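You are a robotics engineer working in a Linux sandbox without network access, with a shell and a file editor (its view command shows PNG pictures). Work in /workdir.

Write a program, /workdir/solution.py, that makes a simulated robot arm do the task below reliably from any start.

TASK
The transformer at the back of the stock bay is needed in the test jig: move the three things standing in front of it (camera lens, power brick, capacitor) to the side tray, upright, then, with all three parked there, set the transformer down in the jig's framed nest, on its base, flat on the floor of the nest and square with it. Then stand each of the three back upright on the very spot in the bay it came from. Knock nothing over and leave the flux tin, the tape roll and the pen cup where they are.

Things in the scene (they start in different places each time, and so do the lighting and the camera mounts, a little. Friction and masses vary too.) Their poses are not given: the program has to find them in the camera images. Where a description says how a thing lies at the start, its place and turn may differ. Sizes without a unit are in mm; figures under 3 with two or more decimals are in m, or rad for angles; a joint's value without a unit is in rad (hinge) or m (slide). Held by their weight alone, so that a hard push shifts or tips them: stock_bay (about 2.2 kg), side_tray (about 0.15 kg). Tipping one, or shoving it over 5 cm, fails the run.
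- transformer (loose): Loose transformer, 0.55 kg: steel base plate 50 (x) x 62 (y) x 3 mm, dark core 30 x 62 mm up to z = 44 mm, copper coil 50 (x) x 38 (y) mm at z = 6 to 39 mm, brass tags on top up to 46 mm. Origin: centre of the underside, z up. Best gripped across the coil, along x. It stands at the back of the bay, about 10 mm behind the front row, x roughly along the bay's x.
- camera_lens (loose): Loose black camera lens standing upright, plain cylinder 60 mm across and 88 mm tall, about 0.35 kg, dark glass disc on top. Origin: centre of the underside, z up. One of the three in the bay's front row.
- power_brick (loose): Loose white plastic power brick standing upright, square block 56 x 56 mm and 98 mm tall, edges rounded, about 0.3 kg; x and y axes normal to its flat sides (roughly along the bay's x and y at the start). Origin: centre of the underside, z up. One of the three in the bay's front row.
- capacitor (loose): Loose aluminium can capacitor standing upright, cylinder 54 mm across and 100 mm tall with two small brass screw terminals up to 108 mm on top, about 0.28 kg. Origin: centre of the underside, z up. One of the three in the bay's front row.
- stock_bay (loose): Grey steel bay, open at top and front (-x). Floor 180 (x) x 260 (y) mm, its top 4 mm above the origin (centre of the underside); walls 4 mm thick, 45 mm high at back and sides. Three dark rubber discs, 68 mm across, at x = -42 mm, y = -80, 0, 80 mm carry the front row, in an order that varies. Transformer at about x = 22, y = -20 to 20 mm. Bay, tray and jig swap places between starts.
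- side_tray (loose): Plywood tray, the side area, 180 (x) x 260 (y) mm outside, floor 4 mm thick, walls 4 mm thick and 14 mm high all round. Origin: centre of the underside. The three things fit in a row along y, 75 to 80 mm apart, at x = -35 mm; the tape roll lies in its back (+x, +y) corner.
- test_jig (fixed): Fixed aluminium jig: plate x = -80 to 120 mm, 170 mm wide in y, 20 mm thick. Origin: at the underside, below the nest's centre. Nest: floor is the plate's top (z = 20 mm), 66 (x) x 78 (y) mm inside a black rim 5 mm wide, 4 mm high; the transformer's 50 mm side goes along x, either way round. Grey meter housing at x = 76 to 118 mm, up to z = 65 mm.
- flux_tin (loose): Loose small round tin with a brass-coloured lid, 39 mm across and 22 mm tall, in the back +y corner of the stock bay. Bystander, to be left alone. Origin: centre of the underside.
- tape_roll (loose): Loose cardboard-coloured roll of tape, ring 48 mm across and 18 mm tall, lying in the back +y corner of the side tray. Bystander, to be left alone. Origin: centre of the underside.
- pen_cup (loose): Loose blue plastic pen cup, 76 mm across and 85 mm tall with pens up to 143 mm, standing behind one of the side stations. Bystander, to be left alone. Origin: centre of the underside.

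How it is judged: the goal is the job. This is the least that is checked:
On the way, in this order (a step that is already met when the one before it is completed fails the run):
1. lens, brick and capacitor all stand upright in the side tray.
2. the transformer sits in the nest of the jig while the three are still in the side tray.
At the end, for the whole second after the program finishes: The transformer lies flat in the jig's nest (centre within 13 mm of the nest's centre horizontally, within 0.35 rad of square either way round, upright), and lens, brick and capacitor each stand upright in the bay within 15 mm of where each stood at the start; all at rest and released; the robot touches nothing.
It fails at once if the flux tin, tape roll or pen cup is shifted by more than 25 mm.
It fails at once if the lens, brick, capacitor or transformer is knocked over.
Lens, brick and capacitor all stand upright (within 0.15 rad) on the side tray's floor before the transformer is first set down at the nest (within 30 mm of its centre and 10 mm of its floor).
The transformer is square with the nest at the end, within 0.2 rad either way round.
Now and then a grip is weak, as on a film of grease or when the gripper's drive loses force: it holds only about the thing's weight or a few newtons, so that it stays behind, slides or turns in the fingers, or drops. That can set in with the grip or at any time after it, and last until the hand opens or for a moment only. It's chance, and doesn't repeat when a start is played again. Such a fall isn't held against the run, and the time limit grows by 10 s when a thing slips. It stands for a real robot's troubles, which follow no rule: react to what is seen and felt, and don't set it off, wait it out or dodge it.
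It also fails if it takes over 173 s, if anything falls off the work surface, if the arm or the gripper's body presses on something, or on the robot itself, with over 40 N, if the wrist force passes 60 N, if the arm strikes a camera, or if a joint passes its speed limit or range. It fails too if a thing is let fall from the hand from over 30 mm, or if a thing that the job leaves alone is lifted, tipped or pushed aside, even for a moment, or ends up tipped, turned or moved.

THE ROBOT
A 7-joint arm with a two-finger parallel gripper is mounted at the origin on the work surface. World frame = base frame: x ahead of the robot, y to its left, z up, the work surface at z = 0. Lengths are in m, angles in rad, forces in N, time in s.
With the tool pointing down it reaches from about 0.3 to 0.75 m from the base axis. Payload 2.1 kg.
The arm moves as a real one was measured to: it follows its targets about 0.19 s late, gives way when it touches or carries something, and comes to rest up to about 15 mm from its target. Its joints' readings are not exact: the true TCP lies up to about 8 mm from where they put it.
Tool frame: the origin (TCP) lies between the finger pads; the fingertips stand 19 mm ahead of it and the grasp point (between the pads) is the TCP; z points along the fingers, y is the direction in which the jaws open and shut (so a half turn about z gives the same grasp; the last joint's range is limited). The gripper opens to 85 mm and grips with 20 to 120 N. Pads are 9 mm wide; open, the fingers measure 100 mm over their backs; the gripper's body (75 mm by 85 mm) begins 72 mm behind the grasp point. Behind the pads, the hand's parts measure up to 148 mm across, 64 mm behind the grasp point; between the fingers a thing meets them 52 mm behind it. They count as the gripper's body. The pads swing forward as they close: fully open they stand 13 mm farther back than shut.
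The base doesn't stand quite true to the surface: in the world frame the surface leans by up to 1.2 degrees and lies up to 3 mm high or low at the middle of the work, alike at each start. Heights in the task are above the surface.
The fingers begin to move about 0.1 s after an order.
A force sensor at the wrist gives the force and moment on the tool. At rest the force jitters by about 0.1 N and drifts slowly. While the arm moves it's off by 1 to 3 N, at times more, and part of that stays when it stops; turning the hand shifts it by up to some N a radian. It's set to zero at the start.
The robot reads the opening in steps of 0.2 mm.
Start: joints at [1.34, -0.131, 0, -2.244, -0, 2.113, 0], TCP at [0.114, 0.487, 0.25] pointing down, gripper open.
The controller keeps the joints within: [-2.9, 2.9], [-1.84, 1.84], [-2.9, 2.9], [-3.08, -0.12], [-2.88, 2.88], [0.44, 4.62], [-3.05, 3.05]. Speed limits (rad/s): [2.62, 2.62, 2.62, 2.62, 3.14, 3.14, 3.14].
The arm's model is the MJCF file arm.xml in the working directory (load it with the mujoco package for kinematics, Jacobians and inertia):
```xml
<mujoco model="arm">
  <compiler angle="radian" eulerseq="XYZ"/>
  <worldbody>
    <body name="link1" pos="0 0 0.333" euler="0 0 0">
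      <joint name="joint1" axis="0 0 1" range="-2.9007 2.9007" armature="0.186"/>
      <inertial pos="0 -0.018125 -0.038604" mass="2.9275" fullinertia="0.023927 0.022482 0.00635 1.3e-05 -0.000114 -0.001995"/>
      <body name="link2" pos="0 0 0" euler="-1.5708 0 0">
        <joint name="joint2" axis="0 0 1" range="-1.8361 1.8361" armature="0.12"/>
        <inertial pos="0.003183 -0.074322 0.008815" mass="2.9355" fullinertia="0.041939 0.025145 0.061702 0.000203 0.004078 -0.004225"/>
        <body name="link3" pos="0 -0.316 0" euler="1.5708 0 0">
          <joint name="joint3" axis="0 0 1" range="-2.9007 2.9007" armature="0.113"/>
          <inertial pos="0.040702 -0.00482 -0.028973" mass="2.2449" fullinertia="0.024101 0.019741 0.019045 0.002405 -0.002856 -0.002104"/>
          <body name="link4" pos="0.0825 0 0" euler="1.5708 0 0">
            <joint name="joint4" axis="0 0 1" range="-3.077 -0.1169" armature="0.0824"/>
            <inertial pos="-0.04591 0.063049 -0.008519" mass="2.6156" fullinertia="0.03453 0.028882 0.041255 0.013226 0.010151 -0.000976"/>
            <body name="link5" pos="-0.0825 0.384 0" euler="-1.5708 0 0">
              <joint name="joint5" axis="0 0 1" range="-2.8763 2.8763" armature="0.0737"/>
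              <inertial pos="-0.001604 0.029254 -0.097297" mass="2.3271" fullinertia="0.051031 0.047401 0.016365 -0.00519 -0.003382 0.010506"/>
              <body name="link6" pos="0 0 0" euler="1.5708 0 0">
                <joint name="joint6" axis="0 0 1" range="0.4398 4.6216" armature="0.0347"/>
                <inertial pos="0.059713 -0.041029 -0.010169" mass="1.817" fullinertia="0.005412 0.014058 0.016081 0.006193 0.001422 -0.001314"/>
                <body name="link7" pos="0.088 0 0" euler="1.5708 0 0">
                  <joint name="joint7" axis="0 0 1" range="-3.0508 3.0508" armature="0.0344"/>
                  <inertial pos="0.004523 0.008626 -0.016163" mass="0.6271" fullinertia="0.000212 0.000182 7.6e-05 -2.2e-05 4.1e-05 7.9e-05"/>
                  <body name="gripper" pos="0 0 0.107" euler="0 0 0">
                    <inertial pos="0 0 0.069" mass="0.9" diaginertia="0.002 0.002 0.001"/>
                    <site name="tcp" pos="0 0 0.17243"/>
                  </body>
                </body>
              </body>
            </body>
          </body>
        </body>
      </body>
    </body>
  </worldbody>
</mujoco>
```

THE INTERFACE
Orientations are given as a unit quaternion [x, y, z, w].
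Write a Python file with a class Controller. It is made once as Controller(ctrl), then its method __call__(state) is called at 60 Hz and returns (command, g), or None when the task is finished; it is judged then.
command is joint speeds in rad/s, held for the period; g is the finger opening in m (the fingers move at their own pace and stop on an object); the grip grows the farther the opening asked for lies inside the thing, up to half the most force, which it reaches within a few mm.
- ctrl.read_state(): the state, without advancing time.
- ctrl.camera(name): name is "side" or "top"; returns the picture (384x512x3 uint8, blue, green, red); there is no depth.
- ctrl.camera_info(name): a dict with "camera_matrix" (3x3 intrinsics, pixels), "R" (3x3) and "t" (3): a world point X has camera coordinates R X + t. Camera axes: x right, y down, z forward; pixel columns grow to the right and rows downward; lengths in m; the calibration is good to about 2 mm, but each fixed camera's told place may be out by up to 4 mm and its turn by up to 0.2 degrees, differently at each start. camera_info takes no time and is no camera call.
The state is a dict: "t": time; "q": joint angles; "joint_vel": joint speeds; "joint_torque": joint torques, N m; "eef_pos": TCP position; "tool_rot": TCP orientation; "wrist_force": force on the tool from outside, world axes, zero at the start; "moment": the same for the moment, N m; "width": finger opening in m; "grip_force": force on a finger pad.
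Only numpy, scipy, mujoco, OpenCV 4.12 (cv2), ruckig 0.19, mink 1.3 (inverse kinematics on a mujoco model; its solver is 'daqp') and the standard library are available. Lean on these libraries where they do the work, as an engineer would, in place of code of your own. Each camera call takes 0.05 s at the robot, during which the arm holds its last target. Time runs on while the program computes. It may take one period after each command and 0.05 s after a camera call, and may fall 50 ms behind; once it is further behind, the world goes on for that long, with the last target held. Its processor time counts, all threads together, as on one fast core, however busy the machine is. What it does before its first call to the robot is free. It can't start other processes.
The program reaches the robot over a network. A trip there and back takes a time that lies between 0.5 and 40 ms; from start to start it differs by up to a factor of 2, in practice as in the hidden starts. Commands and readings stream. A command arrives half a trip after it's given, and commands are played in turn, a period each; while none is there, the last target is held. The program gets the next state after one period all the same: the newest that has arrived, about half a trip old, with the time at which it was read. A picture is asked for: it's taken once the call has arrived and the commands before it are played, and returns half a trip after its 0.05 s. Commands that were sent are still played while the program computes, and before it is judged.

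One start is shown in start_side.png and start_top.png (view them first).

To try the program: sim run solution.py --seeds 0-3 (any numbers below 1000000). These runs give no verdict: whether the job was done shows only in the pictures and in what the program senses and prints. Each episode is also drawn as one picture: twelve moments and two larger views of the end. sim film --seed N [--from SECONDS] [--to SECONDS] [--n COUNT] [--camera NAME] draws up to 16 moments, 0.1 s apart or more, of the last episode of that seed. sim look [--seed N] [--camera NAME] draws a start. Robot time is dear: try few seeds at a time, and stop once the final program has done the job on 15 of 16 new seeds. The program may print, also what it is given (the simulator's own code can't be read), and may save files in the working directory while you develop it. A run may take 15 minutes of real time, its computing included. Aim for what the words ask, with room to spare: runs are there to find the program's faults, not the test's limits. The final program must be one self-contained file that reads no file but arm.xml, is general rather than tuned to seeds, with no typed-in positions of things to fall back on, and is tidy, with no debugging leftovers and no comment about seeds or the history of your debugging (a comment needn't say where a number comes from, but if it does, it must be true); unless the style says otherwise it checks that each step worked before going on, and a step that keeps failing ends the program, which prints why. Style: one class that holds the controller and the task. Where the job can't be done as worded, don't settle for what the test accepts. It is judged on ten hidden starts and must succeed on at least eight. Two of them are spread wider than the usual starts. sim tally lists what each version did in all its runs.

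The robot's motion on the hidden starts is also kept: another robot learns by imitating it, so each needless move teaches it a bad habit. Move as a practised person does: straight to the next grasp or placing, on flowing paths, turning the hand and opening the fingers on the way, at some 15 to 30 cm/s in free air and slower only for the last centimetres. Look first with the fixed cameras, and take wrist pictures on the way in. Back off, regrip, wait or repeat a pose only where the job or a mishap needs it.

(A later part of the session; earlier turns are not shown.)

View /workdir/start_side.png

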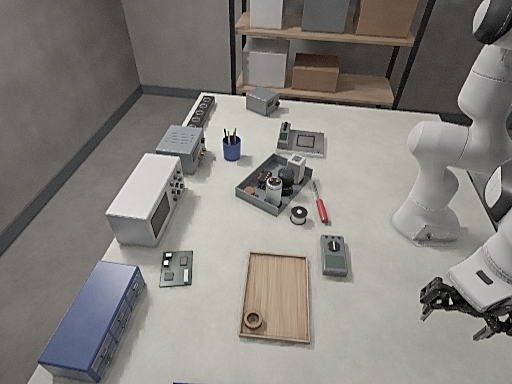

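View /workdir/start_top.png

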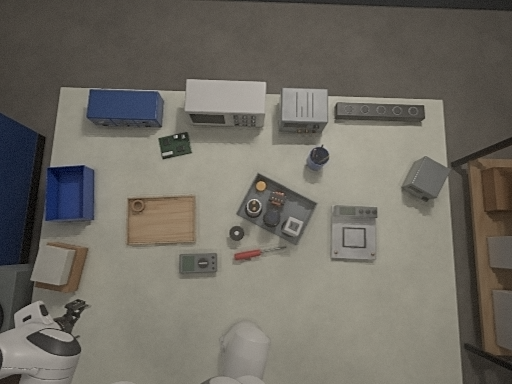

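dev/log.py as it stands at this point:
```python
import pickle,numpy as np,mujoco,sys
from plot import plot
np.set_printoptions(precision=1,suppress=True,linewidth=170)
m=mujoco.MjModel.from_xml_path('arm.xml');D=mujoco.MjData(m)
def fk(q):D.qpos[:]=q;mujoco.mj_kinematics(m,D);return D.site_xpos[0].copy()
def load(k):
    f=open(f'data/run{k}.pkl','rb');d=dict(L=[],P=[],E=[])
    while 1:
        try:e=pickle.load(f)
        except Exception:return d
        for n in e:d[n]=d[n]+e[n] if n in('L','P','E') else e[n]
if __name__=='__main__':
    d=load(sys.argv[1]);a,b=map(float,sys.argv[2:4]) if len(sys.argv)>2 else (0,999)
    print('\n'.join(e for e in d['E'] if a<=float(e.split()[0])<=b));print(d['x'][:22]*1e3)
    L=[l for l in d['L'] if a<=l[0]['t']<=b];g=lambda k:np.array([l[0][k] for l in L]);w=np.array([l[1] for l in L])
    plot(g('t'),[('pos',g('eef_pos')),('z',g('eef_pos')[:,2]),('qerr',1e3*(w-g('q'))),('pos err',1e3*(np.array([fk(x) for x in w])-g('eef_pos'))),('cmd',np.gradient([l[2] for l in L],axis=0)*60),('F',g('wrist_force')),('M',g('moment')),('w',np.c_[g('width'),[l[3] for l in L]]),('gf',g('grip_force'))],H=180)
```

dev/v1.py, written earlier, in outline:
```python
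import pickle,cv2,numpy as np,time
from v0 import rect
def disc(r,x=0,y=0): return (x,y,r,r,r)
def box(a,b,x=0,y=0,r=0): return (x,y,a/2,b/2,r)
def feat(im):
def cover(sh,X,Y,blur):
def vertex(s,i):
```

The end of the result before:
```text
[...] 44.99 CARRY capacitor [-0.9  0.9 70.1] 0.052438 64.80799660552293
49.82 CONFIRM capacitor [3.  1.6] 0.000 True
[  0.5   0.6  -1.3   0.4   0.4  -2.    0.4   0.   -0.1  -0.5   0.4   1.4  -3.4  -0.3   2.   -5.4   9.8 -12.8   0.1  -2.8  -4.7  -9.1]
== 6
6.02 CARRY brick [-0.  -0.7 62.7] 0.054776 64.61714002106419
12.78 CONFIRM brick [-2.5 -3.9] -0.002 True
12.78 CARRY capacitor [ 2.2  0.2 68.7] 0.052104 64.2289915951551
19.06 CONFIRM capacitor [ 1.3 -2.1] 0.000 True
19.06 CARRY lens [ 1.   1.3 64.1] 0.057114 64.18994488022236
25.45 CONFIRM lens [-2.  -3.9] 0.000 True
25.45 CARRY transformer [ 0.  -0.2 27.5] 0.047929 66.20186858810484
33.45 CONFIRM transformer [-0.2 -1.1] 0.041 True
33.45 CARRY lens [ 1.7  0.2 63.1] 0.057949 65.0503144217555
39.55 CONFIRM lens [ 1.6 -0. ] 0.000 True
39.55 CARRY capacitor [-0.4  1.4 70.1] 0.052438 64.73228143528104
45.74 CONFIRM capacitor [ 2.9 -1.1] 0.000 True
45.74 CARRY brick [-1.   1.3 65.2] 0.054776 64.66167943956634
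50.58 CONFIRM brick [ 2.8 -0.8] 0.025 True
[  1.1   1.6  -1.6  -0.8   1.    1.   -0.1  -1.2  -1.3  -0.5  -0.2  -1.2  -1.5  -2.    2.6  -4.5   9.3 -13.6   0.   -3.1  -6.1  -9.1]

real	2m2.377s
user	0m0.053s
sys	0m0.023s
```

```bash
cd /workdir; cat > dev/weak.py <<'E'
from log import *
import itertools
for k in sys.argv[1:]:
    d=load(k);o=[]
    for n,G in itertools.groupby(d['L'],lambda l:l[4]):
        G=[l[0] for l in G]
        if n:o.append('%s@%.0f gf%.0f dw%.1f'%(n[:3],G[0]['t'],min(s['grip_force'] for s in G),1e3*np.ptp([s['width'] for s in G])))
    E=d['E'];z=[E[i].split('[')[1].split(']')[0] for i in range(2,len(E)) if all('learn' in e for e in E[i-2:i+1])]
    print(k,' | '.join(o),' '.join(z))
E
python dev/weak.py 0 1 2 3 4 5 6; sim tally | tail -4
cat > dev/hand.py <<'E'
from log import *
import cv2,itertools
from v1 import feat,vertex
def bar(a,b,t,w): return [(x,y+dy,z+dz) for y,z in(a,b) for x in(-w/2,w/2) for dy,dz in((t,0),(-t,0),(0,t),(0,-t))]
F=[bar((30,-89),(62,-93),6,24),bar((65,-93),(69,-46),6,24),bar((13,-83),(50,-39),6,36),bar((68,-46),(50,-39),6,22),bar((52,-39),(52,-18),4,18)]
an=np.arange(16)*np.pi/8
parts=[np.array(f)*(1,s,1) for f in F for s in(1,-1)]+[np.array([(37.5*np.cos(a),37.5*np.sin(a),z) for a in an for z in(-150,-105)]+bar((-28,-80),(28,-80),8,40))]
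mask=np.array([(x,y,z) for x,y in((-30,30),(30,-30),(85,40),(40,85)) for z in(-172,-215)])
T=[]
for k in range(7):
    d=load(k);i=d['cams']['side'];x=d['x'];eye=x[6:9]-i['R'].T@i['t'];M=i['camera_matrix']@i['R']@cv2.Rodrigues(x[9:12])[0]
    P=[p for p in d['P'] if p[1]=='side'];B=feat(P[0][2])[...,0];o=[]
    for t,n,im,q in P[1:3]+P[4:16:2]:
        p=fk(q+x[12:19]);R=D.site_xmat[0].reshape(3,3);I=feat(im)[...,0]
        def pr(X):u=(p+X@R.T/1e3-eye)@M.T;return u[:,:2]/u[:,2:]
        U=[pr(a) for a in parts];lo=np.floor(np.vstack(U).min(0)).astype(int)-1;hi=np.ceil(np.vstack(U).max(0)).astype(int)+2;S=4;r=8
        A=np.zeros((hi-lo)[::-1]*S,'f4')
        for u,v in [(u,1) for u in U]+[(pr(mask),0)]:cv2.fillConvexPoly(A,cv2.convexHull(np.int32((u-lo+.5)*S)),v)
        A=cv2.resize(A,tuple(hi-lo),interpolation=cv2.INTER_AREA);sl=np.s_[lo[1]-r:hi[1]+r,lo[0]-r:hi[0]+r]
        dark=np.percentile(I[sl][r:-r,r:-r][A>.9],65);a,b,dk=np.exp(I[sl]),np.exp(B[sl]),np.exp(dark)
        e=np.clip((np.minimum(b,2.2*dk)+dk-2*np.maximum(a,dk))/dk,-1,1).astype('f4');c=np.clip(b/dk-1,0,1);e=np.clip(e,-np.maximum(c,.3),c)
        s=cv2.matchTemplate(e,A,cv2.TM_CCORR);j,ii=np.unravel_index(s.argmax(),s.shape);off=np.array([ii+vertex(s[j],ii),j+vertex(s[:,ii],j)])-r
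        o.append('%5.1f %5.1f %.2f'%(*off,s.max()/(A*c[r:-r,r:-r]).sum()))
        if t==P[1][0]:
            v=cv2.resize(im[sl],None,fx=4,fy=4,interpolation=cv2.INTER_CUBIC)
            for u in U+[pr(mask)]:cv2.polylines(v,[cv2.convexHull(np.int32((u+off-lo+r+.5)*4))],True,(0,0,255))
            T+=[cv2.resize(v,(420,400)),cv2.resize(np.dstack([e*127+128]*3).astype('u1'),(420,400))]
    print(k,' |'.join(o))
T+=[T[0]*0]*2;cv2.imwrite('pics/z.png',np.vstack([np.hstack(T[j:j+4]) for j in range(0,16,4)]))
E
python dev/hand.py
```

View /workdir/pics/z.png

```text
0 cap@6 gf64 dw0.0 | len@14 gf64 dw0.0 | bri@23 gf64 dw0.0 | tra@31 gf66 dw0.0 | bri@37 gf65 dw0.0 | len@45 gf64 dw0.0 | cap@54 gf64 dw0.0 -2.54 0.05 -1.54 -1.26 -1.68 -1.07 -1.48
1 len@4 gf65 dw0.0 | bri@11 gf64 dw0.0 | cap@18 gf64 dw0.0 | tra@25 gf65 dw0.0 | cap@31 gf64 dw0.0 | bri@37 gf64 dw0.0 | len@44 gf65 dw0.0 4.7 -0.76 -0.02 -0.95 -0.69 -1.72 -0.66
2 len@5 gf64 dw0.0 | cap@11 gf64 dw0.0 | bri@17 gf64 dw0.0 | tra@24 gf66 dw0.0 | bri@31 gf64 dw0.0 | cap@37 gf65 dw0.0 | len@43 gf65 dw0.0 -3.59 -1.15 -1.36 1.46 -0.45 -1.35 -1.18
3 len@4 gf64 dw0.0 | cap@13 gf65 dw0.0 | bri@21 gf64 dw0.0 | tra@30 gf66 dw0.0 | bri@36 gf65 dw0.0 | cap@44 gf64 dw0.0 | len@52 gf64 dw0.0 0.08 -1.11 -1.22 -0.02 -0.23 -1.77 -1.51
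4 bri@5 gf66 dw0.0 | cap@11 gf64 dw0.0 | len@17 gf64 dw0.0 | tra@23 gf66 dw0.0 | len@31 gf64 dw0.0 | cap@37 gf64 dw0.0 | bri@43 gf65 dw0.0 -1.76 -0.92 0.15 3.17 -1.17 -1.31 -1.53
5 cap@6 gf64 dw0.0 | len@13 gf64 dw0.0 | bri@19 gf64 dw0.0 | tra@25 gf67 dw0.0 | bri@33 gf64 dw0.0 | len@39 gf65 dw0.0 | cap@45 gf65 dw0.0 -2.37 0.05 -1.15 1.33 -0.77 -0.98 -1.44
6 bri@6 gf65 dw0.0 | cap@13 gf64 dw0.0 | len@19 gf64 dw0.0 | tra@25 gf66 dw0.0 | len@33 gf65 dw0.0 | cap@40 gf65 dw0.0 | bri@46 gf65 dw0.0 -0.81 -0.27 -0.2 2.49 -0.08 -1.18 -1.49
version 2, dev/ident.py: 2 runs, on seeds 0-1; peak wrist force 1 N, highest fall 0 mm, largest shift of a thing to be left alone 0 mm
version 3, dev/logged.py: 1 runs, on seeds 0; peak wrist force 9 N, highest fall 0 mm, largest shift of a thing to be left alone 4 mm
version 4, dev/logged.py: 6 runs, on seeds 1-6; peak wrist force 14 N, highest fall 0 mm, largest shift of a thing to be left alone 4 mm
The program as it stands hasn't run.
0  -1.1  -3.1 0.70 | -0.2  -2.3 0.68 | -0.9  -2.4 0.77 | -0.3  -3.1 0.64 | -0.2  -3.0 0.73 | -0.2  -3.1 0.72 | -0.1  -2.8 0.67 | -0.3  -1.8 0.51
1   0.2  -3.8 0.72 |  0.3  -3.7 0.61 | -0.2  -2.8 0.40 | -0.2  -3.5 0.46 |  1.3  -2.2 0.54 | -0.1  -3.5 0.76 | -0.3  -3.0 0.76 | -0.1  -3.4 0.71
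2   0.1  -2.9 0.65 |  2.5  -2.6 0.43 |  0.1  -2.5 0.75 |  0.1  -2.7 0.52 |  1.5  -1.8 0.66 |  0.3  -3.1 0.75 |  0.2  -3.0 0.69 |  0.9  -2.7 0.64
3   0.2  -3.7 0.68 |  0.1  -2.9 0.73 |  0.0  -3.0 0.49 | -0.3  -2.1 0.51 |  2.2  -2.9 0.62 |  0.4  -2.9 0.73 | -0.1  -2.6 0.62 |  0.1  -2.6 0.64
4  -0.3  -5.8 0.41 | -0.7  -4.0 0.34 | -0.2  -4.4 0.42 | -0.1  -4.4 0.73 |  0.6  -4.3 0.61 | -0.4  -4.8 0.71 | -0.7  -4.0 0.65 | -0.8  -4.1 0.72
5  -0.3  -2.9 0.65 | -0.1  -2.0 0.62 | -0.4  -1.6 0.65 | -0.2  -2.6 0.64 |  0.6  -1.0 0.54 | -0.2  -3.0 0.66 | -0.8  -1.3 0.58 | -0.8  -1.6 0.57
6   0.2  -3.0 0.63 |  0.1  -2.3 0.43 |  0.2  -2.5 0.63 |  0.2  -2.7 0.57 |  0.8  -1.6 0.54 | -0.2  -2.6 0.51 | -0.2  -2.3 0.59 | -0.4  -3.0 0.58
```

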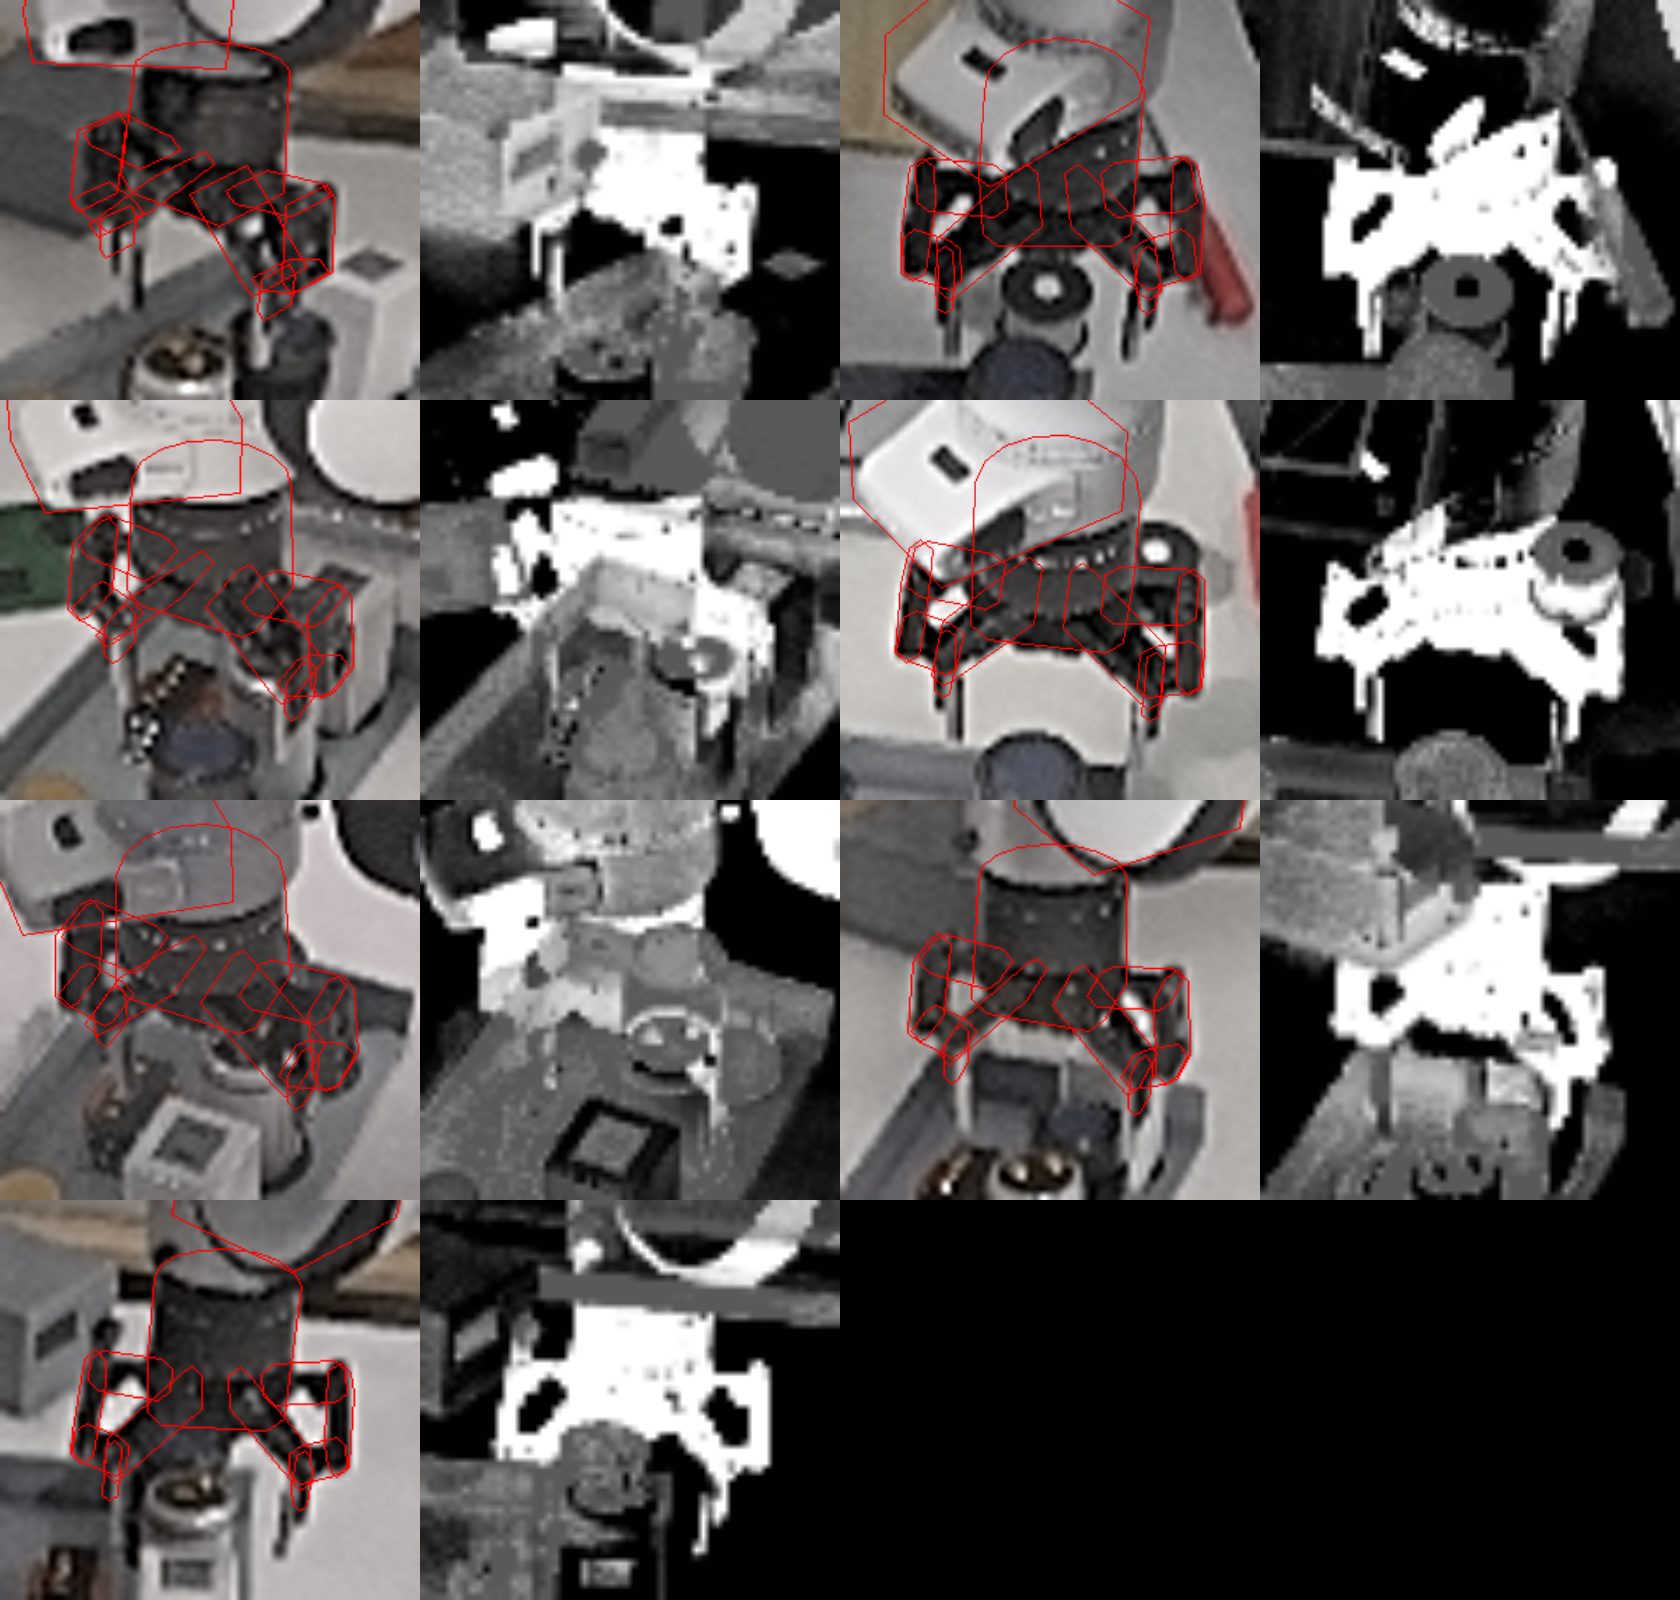

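```bash
cd /workdir; cat solution.py > dev/probe.py; cat >> dev/probe.py <<'E'

Base=Controller
class Controller(Base):
    def task(s):
        s.survey(); s.opening=0.0
        for pl,h in ((s.nest,0),(s.new_place(s.xy(s.tray),s.tray.yaw,.004),0),(s.things[1].place,.098)):
            yield from s.travel(s.point(pl,h+.035),s.hand_yaw(pl),feel=.04)
            yield from s.pause(.1)
            print(s.state['eef_pos'],'tcp above nominal floor',s.state['eef_pos'][2]-pl.floor-h,s.state['wrist_force'])
        yield from s.stand_clear(s.things[1])
E
sim run dev/probe.py --seeds 2; sim tally | tail -2; cat > dev/diff.py <<'E'
from log import *
import cv2
T=[]
for k in sys.argv[1:]:
    P=[p[2][90:384,130:380] for p in load(k)['P'] if p[1]=='side']
    T.append(cv2.resize(np.hstack([P[-1],(128+2*(P[-1]*1.-P[0])).clip(0,255).astype('u1')]),None,fx=1.8,fy=1.8,interpolation=cv2.INTER_CUBIC))
cv2.imwrite('pics/z.png',np.vstack([np.hstack(T[j:j+2]) for j in range(0,len(T),2)]))
E
python dev/diff.py 0 1 2 3 4 6
```

View /workdir/pics/z.png

```text
seed 2: ran (16.52 s, 0.39 s of it while the program computed)
  peaks (forces smoothed over 0.04 s; joint_speed as a share of its limit): {'wrist_N': 10.09, 'joint_speed': 0.37}
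  printed:
    [ 0.5108733  -0.42593861  0.04495866] tcp above nominal floor 0.02495866322165285 [-3.54579265  2.11952537  7.33466428]
    [0.47198553 0.28623665 0.0224259 ] tcp above nominal floor 0.01842590001005859 [-1.64986468 -0.48943991  2.90407304]
    [ 0.49513113 -0.1589906   0.12424347] tcp above nominal floor 0.02224346864900112 [-2.1702751   1.18148267  4.7159692 ]
seed 2 drawn, picture: /workdir/pics/film_34_2.png
1 run
version 5, dev/probe.py: 1 runs, on seeds 2; peak wrist force 10 N, highest fall 0 mm, largest shift of a thing to be left alone 0 mm
The program as it stands hasn't run.
```

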